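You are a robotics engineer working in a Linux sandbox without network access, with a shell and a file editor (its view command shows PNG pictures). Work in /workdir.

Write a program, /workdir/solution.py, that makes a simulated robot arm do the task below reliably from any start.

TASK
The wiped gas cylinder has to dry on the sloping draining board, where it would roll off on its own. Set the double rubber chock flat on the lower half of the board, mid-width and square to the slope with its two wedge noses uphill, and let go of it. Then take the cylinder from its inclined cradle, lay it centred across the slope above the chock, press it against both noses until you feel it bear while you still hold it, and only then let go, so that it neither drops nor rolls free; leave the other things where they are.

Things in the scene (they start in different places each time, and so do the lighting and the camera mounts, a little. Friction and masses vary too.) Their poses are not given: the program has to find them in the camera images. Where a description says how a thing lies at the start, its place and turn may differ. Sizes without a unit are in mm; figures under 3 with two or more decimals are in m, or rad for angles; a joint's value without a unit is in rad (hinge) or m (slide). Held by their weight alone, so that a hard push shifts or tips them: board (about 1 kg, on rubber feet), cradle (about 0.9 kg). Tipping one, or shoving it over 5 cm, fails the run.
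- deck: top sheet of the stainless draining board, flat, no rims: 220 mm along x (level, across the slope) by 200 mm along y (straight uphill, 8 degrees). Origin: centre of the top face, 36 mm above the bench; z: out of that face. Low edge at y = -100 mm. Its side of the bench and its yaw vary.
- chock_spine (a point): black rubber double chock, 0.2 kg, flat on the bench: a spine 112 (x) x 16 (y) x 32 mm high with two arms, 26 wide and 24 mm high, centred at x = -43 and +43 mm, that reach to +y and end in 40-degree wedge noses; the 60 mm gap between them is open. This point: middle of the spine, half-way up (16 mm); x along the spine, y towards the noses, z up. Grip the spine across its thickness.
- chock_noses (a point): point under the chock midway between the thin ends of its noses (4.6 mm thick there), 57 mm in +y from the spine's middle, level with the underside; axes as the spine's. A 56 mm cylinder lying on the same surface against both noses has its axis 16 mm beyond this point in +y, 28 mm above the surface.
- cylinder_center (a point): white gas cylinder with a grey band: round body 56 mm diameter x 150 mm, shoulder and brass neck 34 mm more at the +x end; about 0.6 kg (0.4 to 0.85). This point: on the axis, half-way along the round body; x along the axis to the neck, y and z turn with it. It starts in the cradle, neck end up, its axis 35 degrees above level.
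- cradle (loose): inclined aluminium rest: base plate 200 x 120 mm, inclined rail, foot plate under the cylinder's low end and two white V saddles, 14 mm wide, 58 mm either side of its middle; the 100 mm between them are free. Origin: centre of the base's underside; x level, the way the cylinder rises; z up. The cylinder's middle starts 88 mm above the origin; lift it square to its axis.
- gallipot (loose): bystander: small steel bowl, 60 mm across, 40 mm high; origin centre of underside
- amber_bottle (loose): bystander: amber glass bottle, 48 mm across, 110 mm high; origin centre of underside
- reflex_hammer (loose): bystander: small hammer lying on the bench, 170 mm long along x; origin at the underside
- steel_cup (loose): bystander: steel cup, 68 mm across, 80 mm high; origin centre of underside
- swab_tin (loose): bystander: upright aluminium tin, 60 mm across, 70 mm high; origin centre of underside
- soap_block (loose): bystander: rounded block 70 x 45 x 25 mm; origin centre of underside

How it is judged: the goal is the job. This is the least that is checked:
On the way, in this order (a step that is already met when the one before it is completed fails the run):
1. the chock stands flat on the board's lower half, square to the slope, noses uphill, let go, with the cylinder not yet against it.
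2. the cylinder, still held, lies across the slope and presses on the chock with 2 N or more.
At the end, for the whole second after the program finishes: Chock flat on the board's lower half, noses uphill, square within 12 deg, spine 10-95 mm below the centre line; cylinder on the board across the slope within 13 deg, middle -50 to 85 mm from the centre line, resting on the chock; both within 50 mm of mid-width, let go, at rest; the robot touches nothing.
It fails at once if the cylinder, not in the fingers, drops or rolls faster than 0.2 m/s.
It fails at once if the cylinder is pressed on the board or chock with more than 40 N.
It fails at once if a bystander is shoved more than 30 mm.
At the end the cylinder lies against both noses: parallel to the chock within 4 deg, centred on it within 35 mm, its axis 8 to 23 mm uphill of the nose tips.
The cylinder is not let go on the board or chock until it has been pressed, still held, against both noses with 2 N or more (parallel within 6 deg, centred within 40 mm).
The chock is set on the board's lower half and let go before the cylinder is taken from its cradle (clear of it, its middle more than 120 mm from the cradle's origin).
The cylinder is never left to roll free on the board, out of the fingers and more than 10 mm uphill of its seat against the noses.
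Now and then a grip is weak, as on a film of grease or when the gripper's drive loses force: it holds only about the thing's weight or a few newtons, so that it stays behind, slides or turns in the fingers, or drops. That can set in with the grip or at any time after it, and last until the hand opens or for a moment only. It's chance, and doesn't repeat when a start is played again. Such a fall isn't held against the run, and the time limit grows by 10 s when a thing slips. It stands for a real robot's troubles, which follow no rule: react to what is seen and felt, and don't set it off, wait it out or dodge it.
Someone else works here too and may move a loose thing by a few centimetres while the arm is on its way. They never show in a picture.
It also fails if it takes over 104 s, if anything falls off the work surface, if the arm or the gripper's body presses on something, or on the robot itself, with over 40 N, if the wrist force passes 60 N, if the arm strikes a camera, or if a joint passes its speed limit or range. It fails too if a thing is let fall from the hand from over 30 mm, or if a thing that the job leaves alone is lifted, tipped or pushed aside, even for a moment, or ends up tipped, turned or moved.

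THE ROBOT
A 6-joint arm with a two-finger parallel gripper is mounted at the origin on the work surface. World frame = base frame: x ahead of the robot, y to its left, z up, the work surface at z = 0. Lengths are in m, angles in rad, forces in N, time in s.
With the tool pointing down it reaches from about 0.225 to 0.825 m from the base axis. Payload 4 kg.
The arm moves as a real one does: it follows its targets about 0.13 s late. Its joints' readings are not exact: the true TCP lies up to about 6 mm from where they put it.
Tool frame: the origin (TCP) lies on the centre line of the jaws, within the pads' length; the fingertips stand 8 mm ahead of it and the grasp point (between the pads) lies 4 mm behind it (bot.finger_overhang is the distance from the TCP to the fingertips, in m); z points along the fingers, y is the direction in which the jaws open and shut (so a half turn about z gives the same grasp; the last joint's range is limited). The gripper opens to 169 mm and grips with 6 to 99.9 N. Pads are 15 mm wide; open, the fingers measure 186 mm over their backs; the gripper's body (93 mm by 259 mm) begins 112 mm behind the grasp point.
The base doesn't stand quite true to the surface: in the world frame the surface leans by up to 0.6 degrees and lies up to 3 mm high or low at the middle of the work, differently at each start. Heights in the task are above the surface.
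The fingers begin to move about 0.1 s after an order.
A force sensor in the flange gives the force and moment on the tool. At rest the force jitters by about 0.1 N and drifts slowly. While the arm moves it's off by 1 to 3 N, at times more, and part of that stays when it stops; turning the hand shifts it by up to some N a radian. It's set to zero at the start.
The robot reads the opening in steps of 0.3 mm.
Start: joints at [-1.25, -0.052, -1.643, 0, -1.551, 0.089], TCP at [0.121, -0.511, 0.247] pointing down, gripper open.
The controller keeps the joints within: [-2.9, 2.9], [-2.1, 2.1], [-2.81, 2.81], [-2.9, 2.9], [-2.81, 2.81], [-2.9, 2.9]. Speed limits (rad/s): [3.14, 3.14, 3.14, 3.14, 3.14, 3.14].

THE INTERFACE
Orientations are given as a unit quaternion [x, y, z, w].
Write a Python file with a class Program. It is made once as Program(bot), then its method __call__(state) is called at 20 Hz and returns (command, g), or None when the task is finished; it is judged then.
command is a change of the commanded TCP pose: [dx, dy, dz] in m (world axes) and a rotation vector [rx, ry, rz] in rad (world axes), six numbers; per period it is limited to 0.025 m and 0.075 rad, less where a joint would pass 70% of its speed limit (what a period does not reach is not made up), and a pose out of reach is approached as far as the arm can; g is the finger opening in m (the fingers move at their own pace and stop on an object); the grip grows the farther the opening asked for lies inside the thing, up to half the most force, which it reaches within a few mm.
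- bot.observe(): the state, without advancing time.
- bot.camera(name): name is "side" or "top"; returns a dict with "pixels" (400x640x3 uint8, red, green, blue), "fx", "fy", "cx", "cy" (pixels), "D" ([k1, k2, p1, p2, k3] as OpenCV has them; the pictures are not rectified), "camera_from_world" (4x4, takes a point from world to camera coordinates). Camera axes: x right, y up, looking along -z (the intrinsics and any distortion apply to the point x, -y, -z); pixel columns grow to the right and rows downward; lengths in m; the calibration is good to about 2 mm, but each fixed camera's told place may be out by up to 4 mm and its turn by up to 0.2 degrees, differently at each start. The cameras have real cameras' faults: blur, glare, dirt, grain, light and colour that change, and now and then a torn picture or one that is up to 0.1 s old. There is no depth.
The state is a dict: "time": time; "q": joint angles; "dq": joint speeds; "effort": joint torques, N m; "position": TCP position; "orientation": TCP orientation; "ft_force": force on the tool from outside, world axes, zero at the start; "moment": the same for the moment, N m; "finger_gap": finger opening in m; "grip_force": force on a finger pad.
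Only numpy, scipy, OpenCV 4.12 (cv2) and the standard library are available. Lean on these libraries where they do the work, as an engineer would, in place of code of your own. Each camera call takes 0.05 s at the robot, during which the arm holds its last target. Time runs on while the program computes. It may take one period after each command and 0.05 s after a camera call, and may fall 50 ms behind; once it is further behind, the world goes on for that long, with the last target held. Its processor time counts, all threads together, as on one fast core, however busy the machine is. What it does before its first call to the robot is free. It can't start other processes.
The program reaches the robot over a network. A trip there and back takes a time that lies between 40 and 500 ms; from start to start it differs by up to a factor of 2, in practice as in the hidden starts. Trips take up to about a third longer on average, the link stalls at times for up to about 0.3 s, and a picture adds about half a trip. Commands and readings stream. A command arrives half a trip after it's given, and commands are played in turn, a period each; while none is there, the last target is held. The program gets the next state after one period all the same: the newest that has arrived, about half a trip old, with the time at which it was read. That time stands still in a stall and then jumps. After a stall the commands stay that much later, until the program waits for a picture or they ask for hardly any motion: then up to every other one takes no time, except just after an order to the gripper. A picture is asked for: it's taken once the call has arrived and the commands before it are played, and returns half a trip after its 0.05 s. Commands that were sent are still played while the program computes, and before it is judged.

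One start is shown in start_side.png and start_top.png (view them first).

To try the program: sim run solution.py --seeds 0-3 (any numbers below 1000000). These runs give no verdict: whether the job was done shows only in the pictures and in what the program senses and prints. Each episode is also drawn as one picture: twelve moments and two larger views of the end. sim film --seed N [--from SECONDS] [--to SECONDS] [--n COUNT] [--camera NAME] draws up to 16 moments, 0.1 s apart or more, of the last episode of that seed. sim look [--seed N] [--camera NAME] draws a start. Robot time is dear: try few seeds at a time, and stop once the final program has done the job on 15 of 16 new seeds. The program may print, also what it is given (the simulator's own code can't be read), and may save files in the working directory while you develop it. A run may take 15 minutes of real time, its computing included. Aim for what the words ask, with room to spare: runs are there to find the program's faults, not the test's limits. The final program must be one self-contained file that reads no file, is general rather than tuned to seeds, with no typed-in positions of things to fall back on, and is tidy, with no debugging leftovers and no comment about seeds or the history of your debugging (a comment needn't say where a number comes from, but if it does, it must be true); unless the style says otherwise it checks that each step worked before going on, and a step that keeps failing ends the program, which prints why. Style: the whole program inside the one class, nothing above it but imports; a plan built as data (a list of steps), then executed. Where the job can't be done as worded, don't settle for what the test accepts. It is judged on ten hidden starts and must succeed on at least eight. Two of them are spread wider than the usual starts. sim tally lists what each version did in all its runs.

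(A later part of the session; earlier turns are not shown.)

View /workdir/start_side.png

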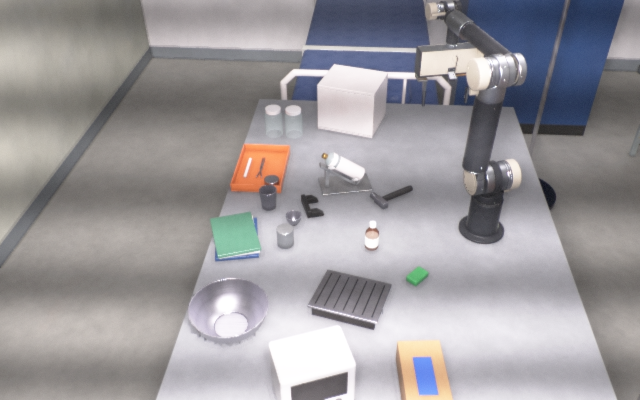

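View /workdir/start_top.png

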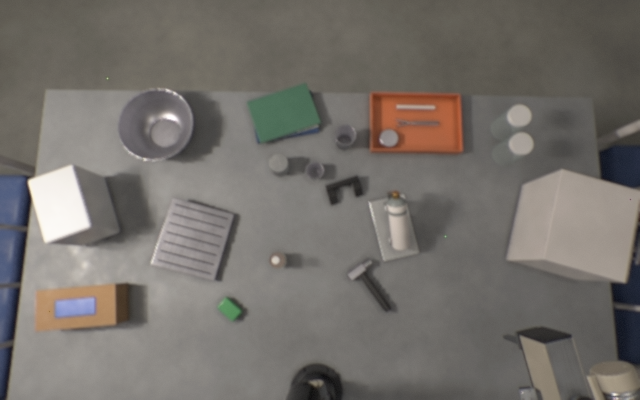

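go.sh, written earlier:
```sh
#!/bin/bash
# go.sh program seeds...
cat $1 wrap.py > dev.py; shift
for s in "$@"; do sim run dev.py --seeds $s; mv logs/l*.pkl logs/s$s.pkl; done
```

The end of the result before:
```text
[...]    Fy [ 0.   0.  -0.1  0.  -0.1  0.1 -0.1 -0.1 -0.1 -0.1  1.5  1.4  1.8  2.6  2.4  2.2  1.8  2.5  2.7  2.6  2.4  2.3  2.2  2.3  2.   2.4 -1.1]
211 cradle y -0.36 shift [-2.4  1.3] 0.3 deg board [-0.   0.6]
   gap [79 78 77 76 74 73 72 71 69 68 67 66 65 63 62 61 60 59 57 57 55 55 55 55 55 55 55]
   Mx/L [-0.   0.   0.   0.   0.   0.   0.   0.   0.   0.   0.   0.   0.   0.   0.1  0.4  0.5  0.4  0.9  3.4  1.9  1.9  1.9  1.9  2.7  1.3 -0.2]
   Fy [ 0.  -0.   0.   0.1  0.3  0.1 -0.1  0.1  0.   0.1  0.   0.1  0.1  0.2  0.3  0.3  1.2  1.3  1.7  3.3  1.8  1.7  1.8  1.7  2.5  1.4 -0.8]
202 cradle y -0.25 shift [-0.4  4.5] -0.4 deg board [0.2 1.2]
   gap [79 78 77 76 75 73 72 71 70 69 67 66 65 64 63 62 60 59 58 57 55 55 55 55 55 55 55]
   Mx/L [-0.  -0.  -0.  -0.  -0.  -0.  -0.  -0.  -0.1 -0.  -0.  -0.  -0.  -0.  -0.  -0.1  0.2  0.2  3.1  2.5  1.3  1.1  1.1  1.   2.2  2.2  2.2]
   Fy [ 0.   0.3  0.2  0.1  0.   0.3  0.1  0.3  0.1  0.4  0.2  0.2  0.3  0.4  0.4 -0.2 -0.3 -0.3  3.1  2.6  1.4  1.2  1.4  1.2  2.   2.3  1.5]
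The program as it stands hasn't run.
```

```bash
cd /workdir && cat solution.py | sed -n 1,470p
```

```bash
cd /workdir && cat solution.py | sed -n 471,1000p
```

```bash
cd /workdir && cat go.sh lg.py zz.py rp2.py sh.py; ls; ls logs
```

```text
from collections import Counter, deque
from types import SimpleNamespace

import cv2
import numpy as np
from scipy.spatial.transform import Rotation


class Program:
    """Chock a gas cylinder on a sloping draining board.

    The things are found by fitting simple models to both cameras, and the cameras are tied to the
    robot by finding the hand in the same pictures. Contacts are made by feel.

    Poses are 4x4 matrices in the world frame. The chock's frame has its origin under the middle of
    the spine. The steps of the plan are generators that yield one command per period.
    """

    PERIOD = 0.05
    TIME_LIMIT = 104.0
    UP = np.array([0.0, 0.0, 1.0])
    TRIES = 4  # failures of one step that end the program

    # The things (m, rad).
    SLOPE = np.radians(8)
    DECK_HEIGHT = 0.036
    DECK_HALF = np.array([0.110, 0.100])
    GROOVES_X = 0.030 * np.arange(-3, 4)
    GROOVE_HALF = 0.086
    SPINE_WIDTH = 0.016
    SEAT_Y = 0.073  # from the chock's spine to the axis of the seated cylinder
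    WEDGE = np.radians(40)
    RADIUS = 0.028
    BAND_X = 0.050
    NECK_X = 0.100
    CRADLE_TILT = np.radians(35)
    CRADLE_HEIGHT = 0.088
    PLATE = ((-0.100, 0.100), (-0.060, 0.060), (0.0, 0.006))  # the cradle's base

    # The hand, as x, y and z ranges in the tool frame.
    HOUSING = ((-0.029, 0.029), (-0.1295, 0.1295), (-0.2375, -0.136))  # the box that the cameras see
    BODY = ((-0.063, 0.032), (-0.130, 0.130), (-0.238, -0.116))  # with all that sticks out of it
    FINGER = (0.015, 0.0085)  # width and thickness
    LEVER = 0.23  # from the force sensor to the pads
    OVERHANG = 0.008  # of the fingertips beyond the TCP
    WRIST = ((-0.04, 0.04), (-0.04, 0.04), (-0.42, -0.22))

    # How the job is done.
    SPINE_Y = -0.045  # the chock's place on the deck
    PARK = (0.27, 0.0, 0.24)  # here the hand hides nothing from the cameras
    CARRY_HEIGHT = 0.18  # clears the tallest bystander
    CHOCK_OPENING = 0.042
    TURN_RATE = 0.85  # rad/s, mean
    MOST_TWIST = 2.8  # of the last joint
    RUN_UP = 0.010  # the cylinder is laid down this far uphill of its seat
    MOST_LEAN = np.radians(20)  # of the hand, to make up for a cylinder that has turned
    PRESS = 10.0  # N with which the cylinder is kept down
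    BEARING = 5.0  # N that the noses must be felt to take
    FIRM_GRIP = 44.0  # N; a full grip reads about 50

    # Where the top camera is searched (x and y ranges), and the size of a map cell.
    BENCH = ((0.15, 0.87), (-0.60, 0.60))
    CELL = 0.003
    LEAST_SCORE = {"board": 0.16, "chock": 0.16, "cylinder": 0.25}  # of a fit that is believed

    class Failure(Exception):
        """A step did not work."""

    class Lost(Failure):
        """The thing is no longer in the fingers."""

    def __init__(self, bot):
        cv2.setNumThreads(1)
        self.bot = bot
        self.random = np.random.default_rng(0)
        self.state = self.target = self.opening = None
        self.recent = deque(maxlen=3)  # force readings
        self.camera_shift = {}  # pixels between where the hand is seen and where the joints put it
        self.deck = self.chock = self.cylinder = None  # as last found in the pictures
        self.level = None  # the bench's height by the joints' readings, once felt
        self.held_width = None
        self.chock_grip = self.cylinder_grip = None  # the hand's pose in the thing's frame
        self.chock_set_at = None
        self.seat = None  # the hand's place with the cylinder seated, with the chock's axes
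        self.hanging = None  # the force reading with the cylinder held clear
        self.slides = 0
        self.commands = self.execute(self.make_plan())

    def __call__(self, state):
        self.state = state
        self.recent.append(state["ft_force"])
        if self.target is None:
            self.target, self.opening = self.tool(), state["finger_gap"]
        return next(self.commands, None)

    # ------------------------------------------------------------------ the plan

    def make_plan(self):
        """`again` names the step to go back to after a first, second, ... failure (the last name
        holds from then on), and `lost` the one to go back to when the thing held is lost."""
        def step(name, action, again=("survey",), lost="survey", skip=lambda: False):
            return SimpleNamespace(name=name, action=action, again=again, lost=lost, skip=skip)

        return [
            step("survey", self.survey),
            step("reach chock", self.reach_chock, skip=self.chock_is_set),
            step("pick up chock", self.pick_chock, ("reach chock", "survey"), "reach chock", self.chock_is_set),
            step("carry chock", self.carry_chock, ("carry chock",), skip=self.chock_is_set),
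            step("set chock down", self.set_chock, ("carry chock",), skip=self.chock_is_set),
            step("reach cylinder", self.reach_cylinder),
            step("pick up cylinder", self.pick_cylinder, ("reach cylinder", "survey"), "reach cylinder"),
            step("carry cylinder", self.carry_cylinder, ("carry cylinder",)),
            step("lay cylinder down", self.lay_cylinder, ("carry cylinder",)),
            step("press on noses", self.press_cylinder, ("press on noses", "press on noses", "carry cylinder")),
            step("let go", self.release_cylinder),
            step("check result", self.check_result, skip=self.short_of_time),
        ]

    def execute(self, plan):
        names = [step.name for step in plan]
        failures = Counter()
        index = 0
        while index < len(plan):
            step = plan[index]
            index += 1
            if step.skip():
                continue
            try:
                yield from step.action()
            except self.Failure as failure:
                failures[step.name] += 1
                print(f"{self.state['time']:.1f} s: '{step.name}' failed: {failure}")
                if failures[step.name] == self.TRIES:
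                    print(f"Giving up: '{step.name}' keeps failing.")
                    return
                again = step.again[:failures[step.name]][-1]
                index = names.index(step.lost if isinstance(failure, self.Lost) else again)
        print(f"{self.state['time']:.1f} s: done.")

    def short_of_time(self):
        return self.state["time"] > self.TIME_LIMIT - 7

    def require(self, condition, complaint):
        if not condition:
            raise self.Failure(complaint)

    # ------------------------------------------------------------------ steps

    def survey(self):
        yield from self.park()
        views = self.look("top", "side")
        if self.deck is None:
            self.deck = self.trusted(self.find_deck(views), "board")
        self.cylinder = self.trusted(self.find_cylinder(views), "cylinder")
        views = self.without(views, self.cylinder, [self.cylinder_hull()])
        if self.cylinder_on_board():
            self.locate_chock_behind_cylinder(views)
        else:
            self.locate_chock_and_board(views)

    def reach_chock(self):
        self.require(not self.cylinder_on_board(), "the chock is out of place, but the cylinder would roll without it")
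        self.chock_grip = self.choose_chock_grip()
        self.opening = self.CHOCK_OPENING
        yield from self.travel(self.shifted(self.chock.T @ self.chock_grip, 0.065 * self.UP))
        side, = self.look("side")
        self.require(self.unmoved(self.chock, side), "the chock has been moved")

    def pick_chock(self):
        """Straddle the spine and feel for the surface, whose height the pictures give only roughly."""
        chock = self.in_robot_frame(self.chock)
        up = chock[:3, 2]
        grasp = chock @ self.chock_grip
        tips = self.chock_grip[2, 3] - self.OVERHANG
        start = 0.022 if self.finger_clearance(self.chock_grip) > 0.012 else 0.060
        yield from self.move(self.shifted(grasp, (start - tips) * up), speed=0.08)
        felt = yield from self.touch(-up, start + 0.014, 3.0, lead=0.003)
        surface = tips + (self.state["position"] - grasp[:3, 3]) @ up
        if not felt or surface > 0.016:
            yield from self.move(self.shifted(grasp, 0.065 * up), speed=0.1)
            raise self.Failure("the fingers did not find the surface beside the spine")
        self.level = surface + chock[2, 3] - self.chock.T[2, 3]
        yield from self.move(self.shifted(grasp, surface * up), speed=0.05, settle=False)
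        self.chock_grip[1, 3] = 0  # closing centres the spine
        way_out = self.way_out_for_chock()
        yield from self.grip_and_lift(self.SPINE_WIDTH, up, way_out + (0.005 if way_out.any() else 0.04) * up)

    def carry_chock(self):
        yield from self.travel(self.above(self.deck.T @ self.pose((0, self.SPINE_Y, 0)) @ self.chock_grip))
        side, = self.look("side")
        if not self.unmoved(self.deck, side):
            yield from self.park()
            self.deck = self.trusted(self.find_deck(self.look("top", "side")), "board")
            raise self.Failure("the board has been moved")

    def set_chock(self):
        place = self.in_robot_frame(self.deck) @ self.pose((0, self.SPINE_Y, 0))
        normal = place[:3, 2]
        goal = place @ self.chock_grip
        excess = self.twist(goal) - np.clip(self.twist(goal), -self.MOST_TWIST, self.MOST_TWIST)
        goal = place @ self.pose(yaw=-excess) @ self.chock_grip
        yield from self.move(self.shifted(goal, 0.018 * normal), speed=0.15)
        self.require((yield from self.touch(-normal, 0.036, 3.0, lead=0.0025)), "the board was not felt")
        self.chock_set_at = self.tool() @ np.linalg.inv(self.chock_grip)
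        yield from self.open_fingers(0.044)
        yield from self.move(self.shifted(self.target, 0.04 * normal), speed=0.12, settle=False)

    def reach_cylinder(self):
        """Hover over the cylinder; from there the board is in view too."""
        self.cylinder_grip = self.choose_cylinder_grip()
        self.opening = 0.100 if self.inclined(self.cylinder.T) else 0.084
        yield from self.travel(self.cylinder.T @ self.cylinder_grip @ self.pose((0, 0, -0.075)))
        views = self.look("top", "side")
        if not self.chock_is_set():
            self.locate_chock_and_board(views)
            self.require(self.chock_is_set(), "the chock does not stand where it should")
        self.require(self.unmoved(self.cylinder, views[1]), "the cylinder has been moved")

    def pick_cylinder(self):
        """Lift square to the axis, but a little towards the neck so as not to drag on the foot plate."""
        cylinder = self.in_robot_frame(self.cylinder)
        neckward, up = cylinder[:3, 0], cylinder[:3, 2]
        feel, lift = (0.004, 0.05 * up + 0.008 * neckward) if self.inclined(cylinder) else (0.042, 0.05 * up)
        grasp = cylinder @ self.cylinder_grip
        yield from self.move(self.shifted(grasp, 0.048 * up), speed=0.08, settle=False)
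        yield from self.move(self.shifted(grasp, feel * up), speed=0.05)
        if (yield from self.touch(-up, feel, 5.0, lead=0.0035, patience=0.0)):
            yield from self.move(self.shifted(grasp, 0.075 * up), speed=0.1)
            raise self.Failure("the fingers met something on the way down")
        yield from self.centre_jaws(2 * self.RADIUS)
        yield from self.grip_and_lift(2 * self.RADIUS, up, lift)

    def carry_cylinder(self):
        """Bring the cylinder over the chock, and see how both lie now."""
        def upright(place, hand):
            return self.pose((*place[:2, 3], self.CARRY_HEIGHT), self.yaw_of(hand), roll=np.pi)

        yield from self.move(upright(self.target, self.target), speed=0.12, settle=False)
        yield from self.move(upright(self.chock.T, self.seat_pose() @ self.cylinder_grip))
        side, = self.look("side")
        self.cylinder_grip = self.grip_as_seen(side)
        held = self.tool() @ np.linalg.inv(self.cylinder_grip)
        side = self.hiding(side, self.mask(side, held, [self.cylinder_hull()], self.shift_of(side)))
        if not self.unmoved(self.chock, side):
            yield from self.park()
            self.locate_chock_and_board(self.look("top", "side"))
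            raise self.Failure("the chock has been moved")

    def lay_cylinder(self):
        """Lay it down a little above its seat. If it has turned far in the fingers, the hand makes
        up for part of that and the board turns it back the rest of the way."""
        self.seat, self.slides = self.chock_frame(), 0
        uphill, normal = self.seat[:3, 1], self.seat[:3, 2]
        turned = np.arcsin(self.cylinder_grip[0, 2])
        left = turned - np.clip(turned, -self.MOST_LEAN, self.MOST_LEAN)
        along = -self.cylinder_grip[0, 3] / 2  # keeps the finger in the chock's gap
        self.cylinder_grip = self.pose(pitch=left) @ self.cylinder_grip
        hand = self.seat_pose() @ self.pose((along, 0, 0)) @ self.cylinder_grip
        self.seat[:3, 3] = hand[:3, 3]
        clearance = 0.012 + 0.11 * np.sin(abs(left))
        yield from self.move(self.shifted(hand, self.RUN_UP * uphill + clearance * normal), speed=0.12)
        yield from self.tare()
        if left:
            yield from self.touch(-normal, clearance - 0.006, 15.0, lead=0.003, patience=0.0)
        felt = self.load() > 5.0 or (yield from self.touch(-normal, 0.028, 5.0))
        self.require(felt, "the board was not felt")

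    def press_cylinder(self):
        """Pushed along the board, the light chock just slides, which squares it to the cylinder.
        To make it bear, the cylinder is then pressed on the noses from above and led down them."""
        uphill, normal = self.seat[:3, 1], self.seat[:3, 2]
        aim = min(self.from_seat()[1], 0) - 0.001
        yield from self.slide(-0.008 * uphill, 0.0015, lambda: self.from_seat()[1] < aim, 6.0)
        snug = self.from_seat()[1]

        yield from self.move(self.shifted(self.tool(), 0.008 * normal - 0.004 * uphill), speed=0.03)
        if self.load() > 3.0:
            self.slides += 1
            self.require(self.slides > 1, "the cylinder slid in the fingers")
            yield from self.release_cylinder()
            raise self.Lost("the cylinder keeps sliding in the fingers and needs a new grip")
        yield from self.tare()
        track = []  # (place uphill, height, load) while the cylinder is pressed down

        def runs_level():
            if self.load() > 3.0:
                track.append((*self.from_seat()[1:], self.load()))
            behind = [height for place, height, _ in track if place < track[-1][0] - 0.001]
            return bool(behind) and behind[-1] - track[-1][1] < 0.0003

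        yield from self.touch(-normal, 0.014, 3.0, watch=runs_level)
        landed = yield from self.slide(0.004 * uphill, 0.0023, runs_level, 4.0)
        self.require(landed, "the cylinder does not come down on the board")
        place, height, load = np.transpose(track)
        on_noses = height > height[-1] + 0.0007
        foot = min(snug, place[0] + (height[0] - height[-1]) / np.tan(self.WEDGE))
        yield from self.slide(-0.005 * uphill, 0.0012, lambda: self.from_seat()[1] < foot + 0.0005
                              and (self.force() - self.hanging) @ uphill > 0, 2.5)
        self.require(np.sum(on_noses & (load > self.BEARING)) >= 3, "the noses were not felt to bear")
        print(f"The noses bore {load[on_noses].max():.0f} N.")

    def release_cylinder(self):
        yield from self.open_fingers(0.080)
        yield from self.move(self.target @ self.pose((0, 0, -0.09)), speed=0.1)

    def check_result(self):
        yield from self.park()
        views = self.look("top", "side")
        deck = self.deck.T
        seats = [(self.chock.T @ self.pose((x, self.SEAT_Y - 0.005, self.RADIUS), yaw), deck)
                 for x in (-0.012, 0, 0.012) for yaw in (0, np.pi)]
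        self.cylinder = self.trusted(self.best_fit(self.cylinder_model, seats, views), "cylinder")
        self.locate_chock_behind_cylinder(self.without(views, self.cylinder, [self.cylinder_hull()]))
        chock, cylinder = np.linalg.inv(deck) @ self.chock.T, np.linalg.inv(self.chock.T) @ self.cylinder.T
        aside, gap, skew = cylinder[0, 3], cylinder[1, 3] - self.SEAT_Y, np.arcsin(cylinder[1, 0])
        print(f"Chock on the board: x {1000 * chock[0, 3]:.0f} mm, y {1000 * chock[1, 3]:.0f} mm, "
              f"{np.degrees(self.yaw_of(chock)):.1f} deg. Cylinder from its seat: x {1000 * aside:.0f} mm, "
              f"y {1000 * gap:.0f} mm, {np.degrees(skew):.1f} deg.")
        self.require(self.chock_is_set() and abs(aside) < 0.035 and abs(gap) < 0.012 and abs(skew) < np.radians(7),
                     "the cylinder does not lie against both noses")

    # ------------------------------------------------------------------ grips and places

    def chock_is_set(self):
        """Whether the chock, as last seen, stands in its place. While the cylinder is still in
        the cradle, the chock is easily set again, and less is let pass."""
        local = np.linalg.inv(self.deck.T) @ self.chock.T
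        aside, lowest, skew = (0.025, -0.068, 6) if self.inclined(self.cylinder.T) else (0.045, -0.090, 11)
        return (abs(local[0, 3]) < aside and lowest < local[1, 3] < -0.018
                and abs(local[2, 3]) < 0.008 and abs(self.yaw_of(local)) < np.radians(skew))

    def chock_frame(self):
        """The chock in the robot's terms; where the hand left it, if the cameras agree with that."""
        seen = self.in_robot_frame(self.chock)
        if self.chock_set_at is not None:
            local = np.linalg.inv(self.chock_set_at) @ seen
            if abs(local[1, 3]) < 0.012 and abs(self.yaw_of(local)) < np.radians(4):
                return self.chock_set_at @ self.pose((local[0, 3], 0, 0))
        return seen

    def cylinder_on_board(self):
        local = np.linalg.inv(self.deck.T) @ self.cylinder.T
        return self.chock_set_at is not None and np.all(abs(local[:3, 3]) < (*self.DECK_HALF, 0.04))

    def inclined(self, cylinder):
        return cylinder[2, 0] > np.sin(self.CRADLE_TILT) / 2

    def seat_pose(self):
        """The seated cylinder's pose, with its neck the way that twists the wrist least."""
        seat = self.chock_frame() @ self.pose((0, self.SEAT_Y, self.RADIUS))
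        return min((seat, seat @ self.pose(yaw=np.pi)), key=lambda T: abs(self.twist(T @ self.cylinder_grip)))

    def from_seat(self):
        """Where the hand is (across, uphill, up) from its place with the cylinder seated."""
        return (self.state["position"] - self.seat[:3, 3]) @ self.seat[:3, :3]

    def load(self):
        """The force with which the held cylinder presses towards the board."""
        return (self.force() - self.hanging) @ self.seat[:3, 2]

    def choose_cylinder_grip(self):
        grips = [self.pose((0.003, 0, -0.005), yaw, roll=np.pi) for yaw in (0, np.pi)]
        return min(grips, key=lambda grip: abs(self.twist(self.cylinder.T @ grip)))

    def deck_clearance(self, points):
        """How far points beside the board stay from its outline; unbounded if the chock is on it."""
        if self.chock.T[2, 3] > 0.01:
            return np.inf
        local = self.apply(np.linalg.inv(self.deck.T), points * (1, 1, 0) + self.DECK_HEIGHT * self.UP)
        beyond = abs(local[:, :2]) - self.DECK_HALF
        return (np.linalg.norm(beyond.clip(0), axis=1) + beyond.max(axis=1).clip(None, 0)).min()

    def finger_clearance(self, grip):
        reach = self.CHOCK_OPENING / 2 + self.FINGER[1]
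        tips = self.box(np.linspace(-0.5, 0.5, 5) * self.FINGER[0], (-reach, reach), (self.OVERHANG, -0.03))
        return self.deck_clearance(self.apply(self.chock.T @ grip, tips))

    def way_out_for_chock(self):
        """The shortest level shift that takes the chock out from under the board's edge."""
        outline = self.apply(self.chock.T, np.vstack(self.chock_pieces()))
        ways = [distance * np.array([np.cos(angle), np.sin(angle), 0])
                for distance in np.arange(0, 0.05, 0.004) for angle in np.radians(np.arange(0, 360, 20))]
        return next((way for way in ways if self.deck_clearance(outline + way) > 0.006), ways[0])

    def choose_chock_grip(self):
        """A grip on the spine that suits the last joint and stays clear of cylinder and board."""
        place = self.deck.T @ self.pose((0, self.SPINE_Y, 0))
        stations = np.linspace(-0.075, 0.110, 20)
        axis = self.apply(self.cylinder.T, np.outer(stations, (1, 0, 0)))
        radii = np.where(stations < 0.085, self.RADIUS, 0.012)
        low, high = np.transpose(self.BODY)

        def cost(grip):
            points = self.apply(np.linalg.inv(self.chock.T @ grip), axis)
            body_clearance = (np.linalg.norm(points - np.clip(points, low, high), axis=1) - radii).min()
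            at_pick, at_place = abs(self.twist(self.chock.T @ grip)), abs(self.twist(place @ grip))
            return (1000 * (at_pick > self.MOST_TWIST) + 100 * (at_place > self.MOST_TWIST)
                    + 1000 * max(0.015 - body_clearance, 0) + 1000 * max(0.010 - self.finger_clearance(grip), 0)
                    + 200 * abs(grip[0, 3]) + 400 * abs(grip[1, 3]) + 15 * abs(grip[2, 0])
                    + 0.2 * max(at_pick, at_place))

        return min((self.pose((along, across, 0.020), yaw, lean, np.pi)
                    for along in (0, -0.012, 0.012) for across in (0, -0.006, 0.006)
                    for yaw in (0, np.pi) for lean in np.radians([0, -10, 10, -20, 20])), key=cost)

    def grip_as_seen(self, side):
        """The hand's pose on the held cylinder, corrected if that has slid or turned in the fingers."""
        tool = self.tool()
        expected = tool @ np.linalg.inv(self.cylinder_grip)

        def merit(found):
            change = np.linalg.inv(expected) @ found.T
            return found.scores[0] - 0.1 * abs(change[2, 0]) - 50 * np.sum(change[:3, 3] ** 2)

        found = max((self.fit(self.cylinder_model, expected @ self.pose(pitch=pitch), [side], tool[:3, :3],
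                              (0.005, 0, 0.004, 0, 0.07, 0), self.shift_of(side), samples=100)
                     for pitch in np.radians(np.arange(-80, 81, 10))), key=merit)
        change = np.linalg.inv(expected) @ found.T
        self.trusted(found, "cylinder")
        if abs(change[2, 0]) < np.radians(3):
            found.T[:3, :3] = expected[:3, :3]
        if np.linalg.norm(change[:3, 3]) < 0.008:
            found.T[:3, 3] = expected[:3, 3]
        return np.linalg.inv(found.T) @ tool

    # ------------------------------------------------------------------ motion

    def tool(self):
        T = self.pose(self.state["position"])
        T[:3, :3] = Rotation.from_quat(self.state["orientation"]).as_matrix()
        return T

    def force(self):
        return np.median(self.recent, axis=0)

    def twist(self, T):
        """The hand's yaw against the arm's direction, which is about the last joint's angle."""
        return self.wrap(self.yaw_of(T) - np.arctan2(T[1, 3], T[0, 3]))

    def shifted(self, T, offset):
        return self.pose(offset) @ T

    def above(self, T):
        return self.shifted(T, max(self.CARRY_HEIGHT - T[2, 3], 0) * self.UP)

    def command(self, T):
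        """The command that takes the target to T; it watches the grip on the way."""
        if self.held_width and self.state["finger_gap"] < self.held_width - 0.006:
            self.held_width = None
            raise self.Lost("the thing slipped out of the fingers")
        turn = Rotation.from_matrix(T[:3, :3] @ self.target[:3, :3].T).as_rotvec()
        change = np.r_[T[:3, 3] - self.target[:3, 3], turn]
        self.target = T
        return change, self.opening

    def wait(self, seconds, until=lambda: False):
        for _ in range(round(seconds / self.PERIOD)):
            if until():
                return True
            yield self.command(self.target)
        return until()

    def at_rest(self):
        return abs(self.state["dq"]).max() < 0.012

    def path(self, goal, speed):
        """Poses along a smooth straight move that turns the way the last joint allows."""
        ends = (self.target, goal)
        yaws = [np.arctan2(T[1, 3], T[0, 3]) + self.twist(T) for T in ends]
        tilts = [Rotation.from_euler("z", -yaw) * Rotation.from_matrix(T[:3, :3]) for yaw, T in zip(yaws, ends)]
```

```text
        lean = (tilts[1] * tilts[0].inv()).as_rotvec()
        start, way = self.target[:3, 3], goal[:3, 3] - self.target[:3, 3]
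        turn = np.hypot(yaws[1] - yaws[0], np.linalg.norm(lean))
        duration = 0.25 + max(np.linalg.norm(way) / speed, turn / self.TURN_RATE)
        for s in (1 - np.cos(np.linspace(0, np.pi, int(duration / self.PERIOD) + 1)[1:])) / 2:
            T = self.pose(start + s * way, yaws[0] + s * (yaws[1] - yaws[0]))
            T[:3, :3] = T[:3, :3] @ (Rotation.from_rotvec(s * lean) * tilts[0]).as_matrix()
            yield T

    def move(self, goal, speed=0.28, settle=True):
        """A move through free space; with settle, wait for the arm and make up what it missed."""
        def arrived():
            error = np.linalg.inv(goal) @ self.tool()
            return (self.at_rest() and np.linalg.norm(error[:3, 3]) < 0.003
                    and Rotation.from_matrix(error[:3, :3]).magnitude() < 0.015)

        def blocked():
            return descends and self.force()[2] - free[2] > 18.0

        free = self.force()
        descends = goal[2, 3] < self.target[2, 3] - 0.005
        for _ in range(2):
            for T in self.path(goal, speed):
                if blocked():
                    break
                yield self.command(T)
            done = not settle or (yield from self.wait(1.5, lambda: arrived() or blocked()))
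            if blocked():
                yield from self.move(self.shifted(self.tool(), 0.04 * self.UP), speed=0.15)
                raise self.Failure("the hand met something on its way down")
            if done:
                return
            self.target = self.tool()
        raise self.Failure("the arm cannot get to its goal")

    def travel(self, goal):
        """Go to a pose by way of the carrying height, unless it is close by."""
        far = np.linalg.norm(goal[:2, 3] - self.target[:2, 3]) > 0.06
        if far or abs(self.twist(goal) - self.twist(self.target)) > 0.5:
            if self.target[2, 3] < self.CARRY_HEIGHT - 0.01:
                yield from self.move(self.above(self.target), speed=0.2, settle=False)
            if goal[2, 3] < self.CARRY_HEIGHT - 0.001:
                yield from self.move(self.above(goal), settle=False)
        yield from self.move(goal, speed=0.28 if goal[2, 3] > self.CARRY_HEIGHT - 0.001 else 0.15)

    def park(self):
        """Get out of the cameras' way, close to the base."""
        if not self.parked():
            yield from self.travel(self.pose(self.PARK, roll=np.pi))

    def parked(self):
        return self.target[0, 3] < self.PARK[0] + 0.01 and self.target[2, 3] > self.PARK[2] - 0.02

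    def touch(self, direction, distance, force, lead=0.002, patience=0.8, watch=lambda: None):
        """Creep until a force is felt, and tell whether it was. The target never leads the arm by
        more than `lead`, which bounds the push however late the readings are."""
        def felt():
            watch()
            return (free - self.force()) @ direction > force

        origin, free = self.state["position"], self.force()
        sent, idle = 0.0, 0.0
        while idle <= (patience if sent > distance - 1e-6 else 1.0):
            if felt() and not (yield from self.wait(0.2, lambda: not felt())):
                return True
            gone = (self.state["position"] - origin) @ direction
            step = np.clip(min(distance, gone + lead) - sent, 0, lead / 6)
            idle = 0.0 if step > 2e-5 else idle + self.PERIOD
            sent += step
            yield self.command(self.shifted(self.target, step * direction))
        return False

    def tare(self):
        """With the arm at rest in free space, take the target and the force's zero afresh."""
        yield from self.wait(0.25)
        self.target, self.hanging = self.tool(), self.force()

    def slide(self, velocity, depth, until, seconds):
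        """Move the held cylinder along the slope, kept down by a target that lies `depth` too low."""
        normal, direction = self.seat[:3, 2], velocity / np.linalg.norm(velocity)
        for _ in range(round(seconds / self.PERIOD)):
            if reached := until():
                break
            depth = np.clip(depth + 1e-5 * (self.PRESS - self.load()), 0, 0.003)
            sink = (self.target[:3, 3] - self.state["position"]) @ normal + depth
            yield self.command(self.shifted(self.target, velocity * self.PERIOD - sink * normal))
        lead = (self.target[:3, 3] - self.state["position"]) @ direction
        yield self.command(self.shifted(self.target, -max(lead - 0.4 * np.linalg.norm(velocity), 0) * direction))
        yield from self.wait(0.45)
        return reached

    def open_fingers(self, opening):
        self.held_width = None
        for self.opening in np.arange(self.state["finger_gap"] - 0.003, opening, 0.002):
            yield self.command(self.target)
        self.opening = opening
        opened = yield from self.wait(1.5, lambda: self.state["finger_gap"] > opening - 0.002)
        self.require(opened, "the fingers do not open")

    def centre_jaws(self, width):
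        """Close slowly until one pad touches, then move over so that the grip shoves nothing aside.
        The touch shows more clearly in the moment than in the force."""
        self.opening = width + 0.028
        yield from self.wait(0.5)
        free = self.state["moment"]
        along, across = self.target[:3, 0], self.target[:3, 1]
        for self.opening in np.arange(self.opening, width, -0.0006):
            yield self.command(self.target)
            push = (free - self.state["moment"]) @ along / self.LEVER
            if abs(push) > 0.7:
                offset = np.sign(push) * (self.opening - width) / 2
                yield from self.move(self.shifted(self.target, offset * across), speed=0.04, settle=False)
                yield from self.wait(0.15)
                return

    def grip_and_lift(self, width, up, lift):
        """Close and lift; if the grip turns out weak, put the thing back and open again."""
        def firm():
            return self.state["grip_force"] > self.FIRM_GRIP and abs(self.state["finger_gap"] - width) < 0.004

        for self.opening in np.arange(self.opening, width - 0.008, -0.003):
            yield self.command(self.target)
        self.opening = 0.0
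        grasp = self.target
        gripped = yield from self.wait(1.0, firm)
        if gripped:
            self.held_width = width
            for T in self.path(self.shifted(grasp, lift), 0.05):
                yield self.command(T)
                if not firm():
                    break
            else:
                return
        complaint = f"no firm grip ({self.state['grip_force']:.0f} N at {1000 * self.state['finger_gap']:.0f} mm)"
        if gripped:
            yield from self.wait(0.7)
            way = grasp[:3, 3] - self.target[:3, 3]
            yield from self.touch(way / np.linalg.norm(way), np.linalg.norm(way), 12.0, lead=0.0035)
        yield from self.open_fingers(width + 0.026)
        yield from self.move(self.shifted(grasp, 0.06 * up), speed=0.1, settle=False)
        raise self.Failure(complaint)

    # ------------------------------------------------------------------ looking

    def look(self, *names):
        """Take pictures with the arm at rest; mark where the hand is and calibrate on it."""
        views = [self.make_view(name, self.bot.camera(name)) for name in names]
        self.state = self.bot.observe()
        self.target = tool = self.tool()
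        for view in views:
            leaning = tool[2, 2] > -0.9  # an upright hand is hidden from above by the wrist
            if not self.parked() and (view.name == "side" or leaning):
                self.calibrate(view, tool)
            hand = [self.box(*self.HOUSING), self.box(*self.WRIST), *self.finger_pieces(0.145)]
            view.hidden = self.mask(view, tool, hand, self.shift_of(view))
        return views

    def calibrate(self, view, tool):
        """Measure by how many pixels the hand appears away from where the joints put it."""
        steps = np.arange(-6, 6.1, 0.25)
        shifts = self.box(steps, steps, [0])[:, :2]
        feat = self.features(self.hand_model, tool, view)
        scores = self.agreement(feat, view, np.tile(tool, (len(shifts), 1, 1)), shifts) / feat.weight.sum()
        scores -= 0.005 * ((shifts - self.shift_of(view)) ** 2).sum(axis=1)
        if scores.max() > 0.3:
            self.camera_shift[view.name] = shifts[scores.argmax()]

    def shift_of(self, view):
        return self.camera_shift.get(view.name, np.zeros(2))

    def mask(self, view, T, pieces, shift):
        """The pixels that convex pieces cover at a pose."""
        mask = np.zeros(view.bright.shape, np.uint8)
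        for piece in pieces:
            uv = self.project(view.P, self.apply(T, piece)) + shift
            cv2.fillConvexPoly(mask, cv2.convexHull(uv.round().astype(np.int32)), 1)
        return cv2.dilate(mask, np.ones((5, 5), np.uint8)) > 0

    def trusted(self, found, name):
        self.require(found.score > self.LEAST_SCORE[name], f"the {name} cannot be made out in the pictures")
        return found

    def without(self, views, found, pieces):
        """The views with a found thing blanked out, so that it does not mislead other fits."""
        return [self.hiding(view, self.mask(view, found.T, pieces, shift))
                for view, shift in zip(views, (0, found.shift))]

    @staticmethod
    def hiding(view, mask):
        return SimpleNamespace(**{**vars(view), "hidden": view.hidden | mask})

    def locate_chock_and_board(self, views):
        """A partly covered board counts as moved only if a new place fits clearly better."""
        chock = self.find_chock(views)
        bare = self.without(views, chock, self.chock_pieces())
        deck, before = self.find_deck(bare), self.refit(self.deck, self.deck.T, bare, 0.0003)
        if deck.score > max(before.score + 0.05, self.LEAST_SCORE["board"]):
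            self.deck = deck
            chock = self.find_chock(views)
        self.chock = self.trusted(chock, "chock")

    def locate_chock_behind_cylinder(self, views):
        """A cylinder that stays on the slope has the chock just below it, even if little of that shows."""
        uphill = (np.linalg.inv(self.chock.T) @ self.cylinder.T)[1, 3]
        implied = self.chock.T @ self.pose((0, uphill - self.SEAT_Y, 0))
        self.chock = self.best_fit(self.chock_model, [(T, self.deck.T) for T in (implied, self.chock.T)], views)
        if self.chock.score < self.LEAST_SCORE["chock"]:
            print("The chock is too hidden to measure; its place is inferred from the cylinder's.")
            self.chock.T = implied

    def refit(self, found, T, views, step):
        return self.fit(found.model, T, views, found.plane[:3, :3], (step, step, 0, 0, 0, 10 * step),
                        found.shift, rounds=6)

    def unmoved(self, found, side):
        """Whether a new side view shows a thing in the same place as the view it was found in."""
        earlier = found.views[1]
        then = self.refit(found, found.T, [self.hiding(earlier, side.hidden)], 0.0003)
        there, nearby = (self.refit(found, then.T, [self.hiding(side, earlier.hidden)], step)
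                         for step in (0.0003, 0.003))
        drift = np.linalg.norm(nearby.T[:3, 3] - then.T[:3, 3])
        return there.score > 0.65 * then.score - 0.02 and (drift < 0.007 or nearby.score < 1.2 * there.score + 0.02)

    def in_robot_frame(self, found):
        """A found pose moved to where the joints' readings will have it, by weighted least squares
        over both sight lines and the thing's known height."""
        point = found.T[:3, 3]
        level, doubt = (0.0, 0.004) if self.level is None else (self.level, 0.0015)
        rows, values = [self.UP[None] / doubt], [[level / doubt]]
        for view, seen in zip(found.views, (np.zeros(2), found.shift)):
            pixel = np.linalg.norm(point - view.eye) / view.focal
            doubt = (0.0025 if view.name in self.camera_shift else 0.005) / pixel
            slope = (self.project(view.P, point + 0.001 * np.eye(3)) - self.project(view.P, point)).T / 0.001
            rows.append(slope / doubt)
            values.append((seen - self.shift_of(view)) / doubt)
        return self.shifted(found.T, np.linalg.lstsq(np.vstack(rows), np.concatenate(values), rcond=None)[0])

    # ------------------------------------------------------------------ geometry

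    @staticmethod
    def pose(xyz=(0, 0, 0), yaw=0.0, pitch=0.0, roll=0.0):
        T = np.eye(4)
        T[:3, :3] = Rotation.from_euler("ZYX", [yaw, pitch, roll]).as_matrix()
        T[:3, 3] = xyz
        return T

    @staticmethod
    def apply(T, points):
        return np.asarray(points) @ T[:3, :3].T + T[:3, 3]

    @staticmethod
    def yaw_of(T):
        return np.arctan2(T[1, 0], T[0, 0])

    @staticmethod
    def wrap(angle):
        return (angle + np.pi) % (2 * np.pi) - np.pi

    @staticmethod
    def box(x, y, z):
        return np.array(np.meshgrid(x, y, z), float).reshape(3, -1).T

    def chock_pieces(self):
        """The chock as convex pieces: the spine and the two arms."""
        pieces = [self.box((-0.056, 0.056), (-0.008, 0.008), (0, 0.032))]
        profile = ((0.0, 0.0), (0.0, 0.024), (0.034, 0.024), (0.057, 0.0046), (0.057, 0.0))
        for side in (-1, 1):
            pieces.append(np.array([(side * x, y, z) for x in (0.030, 0.056) for y, z in profile]))
        return pieces

    def cylinder_hull(self):
        return np.array([(x, self.RADIUS * np.cos(angle), self.RADIUS * np.sin(angle))
                         for x in (-0.075, self.NECK_X) for angle in np.radians(np.arange(0, 360, 30))])

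    def finger_pieces(self, length):
        half = self.state["finger_gap"] / 2
        width, thickness = self.FINGER
        heights = (self.OVERHANG - length, self.OVERHANG)
        return [self.box((-width / 2, width / 2), (side * half, side * (half + thickness)), heights)
                for side in (-1, 1)]

    # ------------------------------------------------------------------ pictures

    def make_view(self, name, f):
        """Rectify a frame; stack its log brightness over its log yellowness in one image."""
        K = np.array([[f["fx"], 0, f["cx"]], [0, f["fy"], f["cy"]], [0, 0, 1]])
        rgb = np.asarray(f["pixels"], np.float32)
        rgb = cv2.GaussianBlur(cv2.undistort(rgb, K, np.asarray(f["D"])), (0, 0), 0.7) + 8
        bright = np.log(rgb.mean(axis=2))
        yellow = np.log((rgb[..., 0] + rgb[..., 1]) / (2 * rgb[..., 2]))
        P = K @ np.diag([1, -1, -1]) @ np.asarray(f["camera_from_world"])[:3]
        return SimpleNamespace(name=name, bright=bright, yellow=yellow, stack=np.vstack([bright, yellow]),
                               P=P, eye=-np.linalg.solve(P[:, :3], P[:, 3]), focal=f["fx"],
                               hidden=np.zeros(bright.shape, bool))

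    @staticmethod
    def project(P, points):
        h = points @ P[:, :3].T + P[:, 3]
        return h[..., :2] / h[..., 2:]

    @staticmethod
    def on_ray(view, point, plane, height):
        """Where the sight line through a point lies at a height above a plane."""
        ray, normal = point - view.eye, plane[:3, 2]
        return view.eye + ray * (height + normal @ (plane[:3, 3] - view.eye)) / (normal @ ray)

    def bench_map(self, view, image, height):
        """The image redrawn on a level plane; rows run along y and columns along x."""
        x, y = np.meshgrid(*(np.arange(*span, self.CELL) for span in self.BENCH))
        points = np.dstack([x, y, np.full_like(x, height)])
        uv = self.project(view.P, points).astype(np.float32)
        return cv2.remap(image, uv, None, cv2.INTER_LINEAR, borderMode=cv2.BORDER_REPLICATE), points

    @staticmethod
    def peaks(response, count, spacing):
        local = response == cv2.dilate(response, np.ones((spacing, spacing), np.uint8))
        cells = np.argwhere(local)
        return [tuple(c) for c in cells[np.argsort(-response[local])[:count]]]

    def sweep(self, image, points, pattern, reach, yaws, count):
        """Match pattern(x, y) at every place and yaw; return the best (point, yaw) pairs."""
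        n = int(reach / self.CELL)
        x, y = np.meshgrid(*[np.arange(-n, n + 1) * self.CELL] * 2)
        matches = []
        for yaw in yaws:
            c, s = np.cos(yaw), np.sin(yaw)
            template = cv2.GaussianBlur(pattern(c * x + s * y, c * y - s * x).astype(np.float32), (0, 0), 0.8)
            matches.append(cv2.matchTemplate(image, template, cv2.TM_CCOEFF_NORMED))
        matches = np.array(matches)
        return [(points[r + n, c + n], yaws[matches[:, r, c].argmax()])
                for r, c in self.peaks(matches.max(axis=0), count, 7)]

    # ------------------------------------------------------------------ appearance models
    # A model lists groups of point pairs in the thing's frame, as seen from the point `eye`:
    # (lighter points, darker points, weight, typical contrast, image channel, factor for reversed contrast)

    def deck_model(self, eye, pixel):
        """The sheet's edge, and dark grooves that are equally lit on both sides and end where they should."""
        beside = np.array([0.008, 0, 0])
        grooves = self.box(self.GROOVES_X, np.linspace(-0.065, 0.065, 8), [0])
        tips, beyond = (self.box(self.GROOVES_X, (-y, y), [0]) for y in self.GROOVE_HALF + np.array([-0.005, 0.005]))
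        edge = self.outline([self.box(*np.outer(self.DECK_HALF, (-1, 1)), [0])], eye, pixel, 5)
        return [(np.vstack([line - beside, line + beside]), np.vstack([line, line]), weight, 0.15, 0, reverse)
                for line, weight, reverse in ((grooves, 0.7, -1), (tips, 0.3, -1), (beyond, -0.25, 1))
                ] + [(grooves - beside, grooves + beside, -0.4, 0.15, 0, 1), (*edge, 0.3, 0.2, 0, 1)]

    @staticmethod
    def outline(pieces, eye, pixel, step):
        """Points just outside and just inside the joint silhouette of convex pieces."""
        ahead = np.vstack(pieces).mean(axis=0) - eye
        ahead /= np.linalg.norm(ahead)
        basis = np.linalg.svd(ahead[None])[2][1:]
        flat = [((p - eye) @ basis.T / ((p - eye) @ ahead)[:, None] * np.linalg.norm(eye) / pixel).astype(np.float32)
                for p in pieces]
        hulls = [cv2.convexHull(f, returnPoints=False).ravel() for f in flat]
        edges, normals = [], []
        for piece, uv, hull in zip(pieces, flat, hulls):
            for i, j in zip(hull, np.roll(hull, -1)):
                length = np.linalg.norm(uv[j] - uv[i])
                count = round(length / step)
                for t in (np.arange(count) + 0.5) / max(count, 1):
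                    normal = np.array([uv[j, 1] - uv[i, 1], uv[i, 0] - uv[j, 0]]) / length
                    outside = (uv[i] + t * (uv[j] - uv[i]) + 1.5 * normal).tolist()
                    if all(cv2.pointPolygonTest(f[h], outside, False) < 0 for f, h in zip(flat, hulls)):
                        edges.append(piece[i] + t * (piece[j] - piece[i]))
                        normals.append(1.4 * pixel * normal @ basis)
        return np.array(edges) + normals, np.array(edges) - normals

    def chock_model(self, eye, pixel):
        return [(*self.outline(self.chock_pieces(), eye, pixel, 2), 1.0, 0.6, 0, -1)]

    def hand_model(self, eye, pixel):
        """The fingers, the housing's light side panel and its dark end."""
        x, y, z = np.array(self.HOUSING)
        inset = np.array([0.002, -0.002])
        facing = eye / np.linalg.norm(eye)
        groups = [(*self.outline(self.finger_pieces(0.04), eye, pixel, 1.5), 0.4, 0.3, 0, 1)]
        if abs(facing[0]) > 0.15:
            panel = self.box([x[int(facing[0] > 0)]], y + 3 * inset, z + inset)
            groups.append((*self.outline([panel], eye, pixel, 4)[::-1], 0.3, 0.3, 0, 0))
        if abs(facing[1]) > 0.15:
            end = self.box(x, [y[int(facing[1] > 0)]], z)
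            groups.append((*self.outline([end], eye, pixel, 2), 0.3, 0.3, 0, 0))
        return groups

    def cylinder_model(self, eye, pixel):
        axis = np.array([1.0, 0, 0])
        near = eye * (0, 1, 1) / np.linalg.norm(eye[1:])
        across = np.array([0, -near[2], near[1]])

        def ring(x, radius, angles):
            return x * axis + radius * (np.outer(np.cos(angles), near) + np.outer(np.sin(angles), across))

        r, d = self.RADIUS, 1.3 * pixel
        arc = np.linspace(-1, 1, 9)
        base_arc = arc + np.pi * (eye[0] < 0)
        along = np.outer(np.tile(np.linspace(-0.068, 0.038, 12), 2), axis)
        sides = np.outer(np.repeat([-1, 1], 12), across)
        turn = np.arange(12) * np.pi / 6
        halo = np.outer(np.cos(turn), across) + np.outer(np.sin(turn), np.cross(across, eye / np.linalg.norm(eye)))
        neck = self.NECK_X * axis
        return [(along + (r - d) * sides, along + (r + d) * sides, 0.35, 0.25, 0, 0.5),
                (ring(d - 0.075, r, base_arc), ring(-d - 0.075, r, base_arc), 0.1, 0.25, 0, 0.5),
                (np.vstack([ring(self.BAND_X + s, r, arc) for s in (-0.011, 0.011)]),
                 np.vstack([ring(self.BAND_X, r, arc)] * 2), 0.2, 0.25, 0, -1),
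                (ring(0.069, r, arc), ring(0.081, r - 0.003, arc), 0.1, 0.25, 0, -1),
                (neck + 0.005 * halo, neck + 0.016 * halo, 0.25, 0.3, 1, -1)]

    def cradled_model(self, eye, pixel):
        """The cylinder together with the cradle's base plate, whose long edges sharpen the yaw."""
        cradle = np.linalg.inv(self.pose((0, 0, self.CRADLE_HEIGHT), pitch=-self.CRADLE_TILT))
        plate = self.outline([self.apply(cradle, self.box(*self.PLATE))], eye, pixel, 3)
        return self.cylinder_model(eye, pixel) + [(*plate, 0.8, 0.2, 0, 1)]

    # ------------------------------------------------------------------ model fitting

    def features(self, model, T, view):
        """A model's pairs for one pose and view, with no weight on hidden ones."""
        eye = self.apply(np.linalg.inv(T), view.eye)
        groups = model(eye, np.linalg.norm(eye) / view.focal)
        pairs = np.stack([np.vstack([g[k] for g in groups]) for k in (0, 1)])
        traits = np.vstack([np.tile([g[2] / len(g[0]), *g[3:]], (len(g[0]), 1)) for g in groups])
        uv = self.project(view.P, self.apply(T, pairs)).round().astype(int)
        uv = np.clip(uv, 0, np.array(view.hidden.shape[::-1]) - 1)
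        traits[view.hidden[uv[..., 1], uv[..., 0]].any(axis=0), 0] = 0
        weight, contrast, channel, reverse = traits.T
        return SimpleNamespace(pairs=pairs, weight=weight, contrast=contrast,
                               row=channel * len(view.bright), reverse=reverse)

    @staticmethod
    def agreement(feat, view, poses, shifts):
        """How well a view shows the features, for many poses and image shifts at once."""
        P = view.P @ poses
        h = P[:, :, :3] @ feat.pairs.reshape(-1, 3).T + P[:, :, 3:]
        u = h[:, 0] / h[:, 2] + shifts[:, :1]
        v = np.clip(h[:, 1] / h[:, 2] + shifts[:, 1:], 0, len(view.bright) - 1) + np.tile(feat.row, 2)
        values = cv2.remap(view.stack, u.astype(np.float32), v.astype(np.float32), cv2.INTER_LINEAR,
                           borderMode=cv2.BORDER_REPLICATE)
        lighter, darker = np.split(values, 2, axis=1)
        d = lighter - darker
        d = np.maximum(d, -d * feat.reverse)
        return (d / (abs(d) + feat.contrast)) @ feat.weight

    def fit(self, model, T, views, axes, spread, shift=(0.0, 0.0), shift_spread=0.0, rounds=9, samples=160):
        """Cross-entropy search for the pose that best explains the views.

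        spread gives the first steps along and about the columns of axes. The side view may be
        shifted by some pixels, which takes up the disagreement of the two calibrations.
        """
        sigma = np.r_[spread, shift_spread, shift_spread]
        root, shift = np.diag(sigma), np.array(shift, float)
        start = shift.copy()
        for k in range(rounds):
            if k % 3 == 0:
                feats = [self.features(model, T, view) for view in views]
            steps = self.random.standard_normal((samples, 8)) @ root.T * (sigma > 0)
            steps[0] = 0
            poses = np.tile(T, (samples, 1, 1))
            poses[:, :3, 3] += steps[:, :3] @ axes.T
            poses[:, :3, :3] = Rotation.from_rotvec(steps[:, 3:6] @ axes.T).as_matrix() @ T[:3, :3]
            shifts = shift + steps[:, 6:]
            scores = np.array([self.agreement(f, view, poses, shifts * (view.name == "side"))
                               for f, view in zip(feats, views)])
            order = np.argsort(0.001 * ((shifts - start) ** 2).sum(axis=1) - scores.sum(axis=0))
            best = order[0]
            T, shift = poses[best], shifts[best]
            elite = steps[order[:samples // 10]] - steps[best]
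            root = np.linalg.cholesky(0.6 * elite.T @ elite / len(elite) + 0.1 * root @ root.T + 1e-12 * np.eye(8))
        visible = sum(f.weight.clip(0).sum() for f in feats)
        return SimpleNamespace(T=T, model=model, views=views, shift=shift, scores=scores[:, best],
                               score=scores[:, best].sum() / max(visible, 0.3))

    def best_fit(self, model, guesses, views):
        """Fit each guess (pose, the plane it rests on) roughly, then the best ones finely."""
        rough = [(self.fit(model, T, views, plane[:3, :3], (0.004, 0.004, 0, 0, 0, 0.06),
                           shift_spread=1.5, rounds=6, samples=100), plane) for T, plane in guesses]
        rough.sort(key=lambda r: -r[0].score)
        fine = [(self.fit(model, f.T, views, plane[:3, :3], (0.002, 0.002, 0, 0, 0, 0.02), f.shift, 1.0), plane)
                for f, plane in rough[:3]]
        found, plane = max(fine, key=lambda r: r[0].score)
        found.plane = plane
        return found

    def supports(self, view, point, height):
        """The planes on which a thing seen in the direction of a point may rest."""
        deck = self.deck.T
        local = self.apply(np.linalg.inv(deck), self.on_ray(view, point, deck, height))
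        return [np.eye(4), deck] if np.all(abs(local[:2]) < self.DECK_HALF + 0.03) else [np.eye(4)]

    def resting(self, plane, point, offset, yaw, pitch=0.0):
        """The pose, turned on a plane, that puts a thing's own point `offset` at a world point."""
        T = plane @ self.pose(yaw=yaw - self.yaw_of(plane), pitch=pitch)
        T[:3, 3] = point - T[:3, :3] @ offset
        return T

    def find_deck(self, views):
        top = views[0]
        image, points = self.bench_map(top, top.bright, self.DECK_HEIGHT)
        ridges = np.clip(image - cv2.medianBlur(image, 5), -0.08, 0.02)

        def pattern(x, y):
            return -1.0 * (abs(x[..., None] - self.GROOVES_X).min(axis=-1) < 0.003) * (abs(y) < self.GROOVE_HALF)

        found = self.sweep(ridges, points, pattern, 0.12, np.radians(np.arange(0, 180, 3)), 2)
        guesses = [(self.pose(point, yaw + half_turn, roll=self.SLOPE) @ self.pose((x, 0, 0)), np.eye(4))
                   for point, yaw in found for half_turn in (0, np.pi) for x in self.GROOVES_X[2:5]]
        if self.deck is not None:
            guesses = [g for g in guesses if g[0][:3, 0] @ self.deck.T[:3, 0] > 0] + [(self.deck.T, np.eye(4))]
        return self.best_fit(self.deck_model, guesses, views)

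    def find_chock(self, views):
        top = views[0]
        centre = np.array([0, 0.024, 0.022])
        image, points = self.bench_map(top, top.bright, centre[2])

        def pattern(x, y):
            y = y + centre[1]
            return -1.0 * (abs(x) < 0.056) * (y > -0.008) * np.where(abs(x) > 0.030, y < 0.057, y < 0.008)

        guesses = [(self.resting(plane, self.on_ray(top, point, plane, centre[2]), centre, yaw), plane)
                   for point, yaw in self.sweep(image, points, pattern, 0.072, np.radians(np.arange(0, 360, 10)), 5)
                   for plane in self.supports(top, point, centre[2])]
        if self.chock is not None:
            guesses.append((self.chock.T, self.chock.plane))
        if self.chock_set_at is not None:
            spine = self.on_ray(top, self.chock_set_at[:3, 3], self.deck.T, 0)
            guesses.append((self.resting(self.deck.T, spine, np.zeros(3), self.yaw_of(self.chock_set_at)), self.deck.T))
        return self.best_fit(self.chock_model, guesses, views)

    def cylinder_guesses(self, view):
```

```text
#!/bin/bash
# go.sh program seeds...
cat $1 wrap.py > dev.py; shift
for s in "$@"; do sim run dev.py --seeds $s; mv logs/l*.pkl logs/s$s.pkl; done
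import pickle,numpy as np,cv2,sys
def load(s):
    st=[];pics=[]
    with open(f'logs/s{s}.pkl','rb') as f:
        while 1:
            try: d=pickle.load(f)
            except EOFError: break
            st+=d['st'];pics+=d['pics']
    return st,pics
def plot(s,t0=0,t1=1e9,out='pics/p.png'):
    st,_=load(s); st=[x for x in st if t0<=x[0]['time']<=t1]
    t=np.array([x[0]['time'] for x in st]); g=lambda k:np.array([x[0][k] for x in st]).reshape(len(t),-1)
    rows=[('F',g('ft_force')),('M',g('moment')),('pos-cmd mm',np.clip(1e3*(g('position')-np.array([x[1][:3,3] for x in st])),-8,8)),('pos',g('position')),('gap,grip',np.c_[g('finger_gap').clip(0,.1)*1e3,g('grip_force')])]
    ims=[]
    for n,y in rows:
        im=np.full((230,1600,3),255,'u1'); lo,hi=y.min(),y.max()+1e-6
        X=lambda t_:50+(t_-t[0])/(t[-1]-t[0])*1540; Y=lambda v:215-(v-lo)/(hi-lo)*200
        for v in np.linspace(lo,hi,6): cv2.line(im,(50,int(Y(v))),(1600,int(Y(v))),(220,)*3); cv2.putText(im,'%.2f'%v,(0,int(Y(v))),0,.4,0)
        for v in np.arange(np.ceil(t[0]),t[-1],max(1,int((t[-1]-t[0])/25))): cv2.line(im,(int(X(v)),0),(int(X(v)),230),(220,)*3); cv2.putText(im,'%d'%v,(int(X(v)),228),0,.4,0)
        for k in range(y.shape[1]): cv2.polylines(im,[np.c_[X(t),Y(y[:,k])].astype('i4')],False,[(0,0,255),(0,150,0),(255,0,0)][k],1,cv2.LINE_AA)
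        cv2.putText(im,n,(60,15),0,.6,0); ims.append(im)
    cv2.imwrite(out,np.vstack(ims))
def sheet(s,out='pics/q.png',sel=None):
    _,pics=load(s); ims=[]
    for n,st,f in pics[sel] if sel else pics:
        im=(f['pixels'][70:370,100:500] if n=='top' else f['pixels'][50:350,150:550])[...,::-1].copy(); cv2.putText(im,'%.1f'%st['time'],(5,15),0,.5,(0,255,255)); ims.append(im)
    while len(ims)%4: ims.append(ims[0]*0)
    cv2.imwrite(out,np.vstack([np.hstack(ims[i:i+4]) for i in range(0,len(ims),4)]))
from lg import *
exec(open('solution.py').read())
p=Program(None)
def zoom(items,out='pics/z.png',r=45,k=4,cols=4):
    ims=[]
    for s,i in items:
        n,st,f=load(s)[1][i]; v=p.make_view(n,f); p.state=st; T=p.tool(); K=np.array([[f["fx"], 0, f["cx"]], [0, f["fy"], f["cy"]], [0, 0, 1]])
        c=p.project(v.P,T[:3,3]).round()
        im=cv2.resize(cv2.getRectSubPix(cv2.undistort(f['pixels'],K,f['D'])[...,::-1].copy(),(2*r+1,2*r+1),tuple(c)),None,fx=k,fy=k,interpolation=cv2.INTER_CUBIC)
        u=[tuple(((p.project(v.P,p.apply(T,(x,0,-.005)))-c+r+.5)*k-.5).round().astype(int).tolist()) for x in(-.075,.1)]; cv2.line(im,*u,(0,0,255)); cv2.putText(im,'%s %.1f'%(s,st['time']),(5,15),0,.5,(0,255,255)); ims.append(im)
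    while len(ims)%cols: ims.append(ims[0]*0)
    cv2.imwrite(out,np.vstack([np.hstack(ims[i:i+cols]) for i in range(0,len(ims),cols)]))
from zz import *
import glob,time
f=lambda F:'| %s %5.1f %.2f %s'%((F.T[:3,3]*1000).round().astype(int),np.degrees(p.yaw_of(F.T)),F.score,F.shift.round(1))
for s in range(100,108):
    pics=load(s)[1]; p.__init__(None)
    for i in range(len(pics)-1):
        if pics[i][0]!='top': continue
        fr={n:x for n,_,x in pics[i:i+2]}; st=pics[i+1][1]; p.state=st; p.target=p.tool(); p.bot=SimpleNamespace(camera=fr.get,observe=lambda:st); t=time.time()
        try:
            if p.parked(): list(p.survey())
            else: p.locate_chock_and_board(p.look('top','side'))
        except p.Failure as e: print(e)
        print(s,'%4.1f'%st['time'],f(p.deck),f(p.chock),f(p.cylinder),'%.1fs'%(time.time()-t))
for s in range(20):
    d=pickle.load(open(f'data/s{s}.pkl','rb')); V=[p.make_view(n,d[n][0]) for n in('top','side')]; o=[]
    p.deck=None; D=p.find_deck(V)
    p.deck=SimpleNamespace(T=p.pose(yaw=np.pi)); print(s,f(D),p.find_deck(V).score.round(2))
from zz import *
np.set_printoptions(suppress=True,linewidth=200)
def plate(eye,px): return [(*p.outline([p.box(*p.PLATE)],eye,px,2),1.,.2,0,1)]
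ims=[]
for s in (105,211,202):
    st,pics=load(s); p.__init__(None); p.state=pics[1][1]
    V0=[p.make_view(n,f) for n,_,f in pics[:2]]; V1=[p.make_view(n,f) for n,_,f in pics[-2:]]
    p.deck=D=p.find_deck(V0); Y=p.find_cylinder(V0); T=p.pose((*Y.T[:2,3],0),p.yaw_of(Y.T))
    a=p.fit(plate,T,V0,np.eye(3),(.001,.001,0,0,0,.01),Y.shift)
    b=max((p.fit(plate,a.T,V1,np.eye(3),(.004,.004,0,0,0,.03),Y.shift) for _ in range(5)),key=lambda f:f.score)
    d=np.linalg.inv(a.T)@b.T; db=np.linalg.inv(D.T)@p.refit(D,D.T,V1[:1],.0005).T
    i=next(i for i,x in enumerate(st) if x[0]['grip_force']>40 and x[0]['finger_gap']>.05); R=st[i][1][:3,:3]; w0=st[i-40][0]
    print(s,'cradle y %.2f shift'%T[1,3],(d[:2,3]*1e3).round(1),'%.1f deg'%np.degrees(p.yaw_of(d)),'board',(db[:2,3]*1e3).round(1))
    rows=[st[k][0] for k in range(i-40,i+14,2)]
    print('   gap',np.array([x['finger_gap']*1e3 for x in rows]).round().astype(int))
    print('   Mx/L',np.array([((x['moment']-w0['moment'])@R)[0]/-.23 for x in rows]).round(1))
    print('   Fy',np.array([((x['ft_force']-w0['ft_force'])@R)[1] for x in rows]).round(1))
    im=[cv2.getRectSubPix(v.bright,(420,240),(310,220)) for v in(V0[0],V1[0])]; e=im[1]-im[0]; e-=cv2.GaussianBlur(e,(0,0),15); ims.append(np.clip(128+300*e,0,255).astype('u1'))
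capture.py
data
dev.py
go.sh
head.py
hf.py
ho.py
hz.py
lg.py
logs
m1.py
m2.py
mot.py
mot0.py
mot2.py
out.txt
pics
probe.py
rp.py
rp2.py
rp3.py
sh.py
sheet.py
solution.py
start_side.png
start_top.png
t1.py
tv.py
tv0.txt
tv1.txt
tv2.txt
tvn.txt
v0.py
v1.py
v2.py
vis.py
wrap.py
zoom.py
zz.py
s0.pkl
s1.pkl
s10.pkl
s100.pkl
s101.pkl
s102.pkl
s103.pkl
s104.pkl
s105.pkl
s106.pkl
s107.pkl
s11.pkl
s13.pkl
s15.pkl
s16.pkl
s18.pkl
s2.pkl
s202.pkl
s211.pkl
s4.pkl
s5.pkl
s7.pkl
s9.pkl
```

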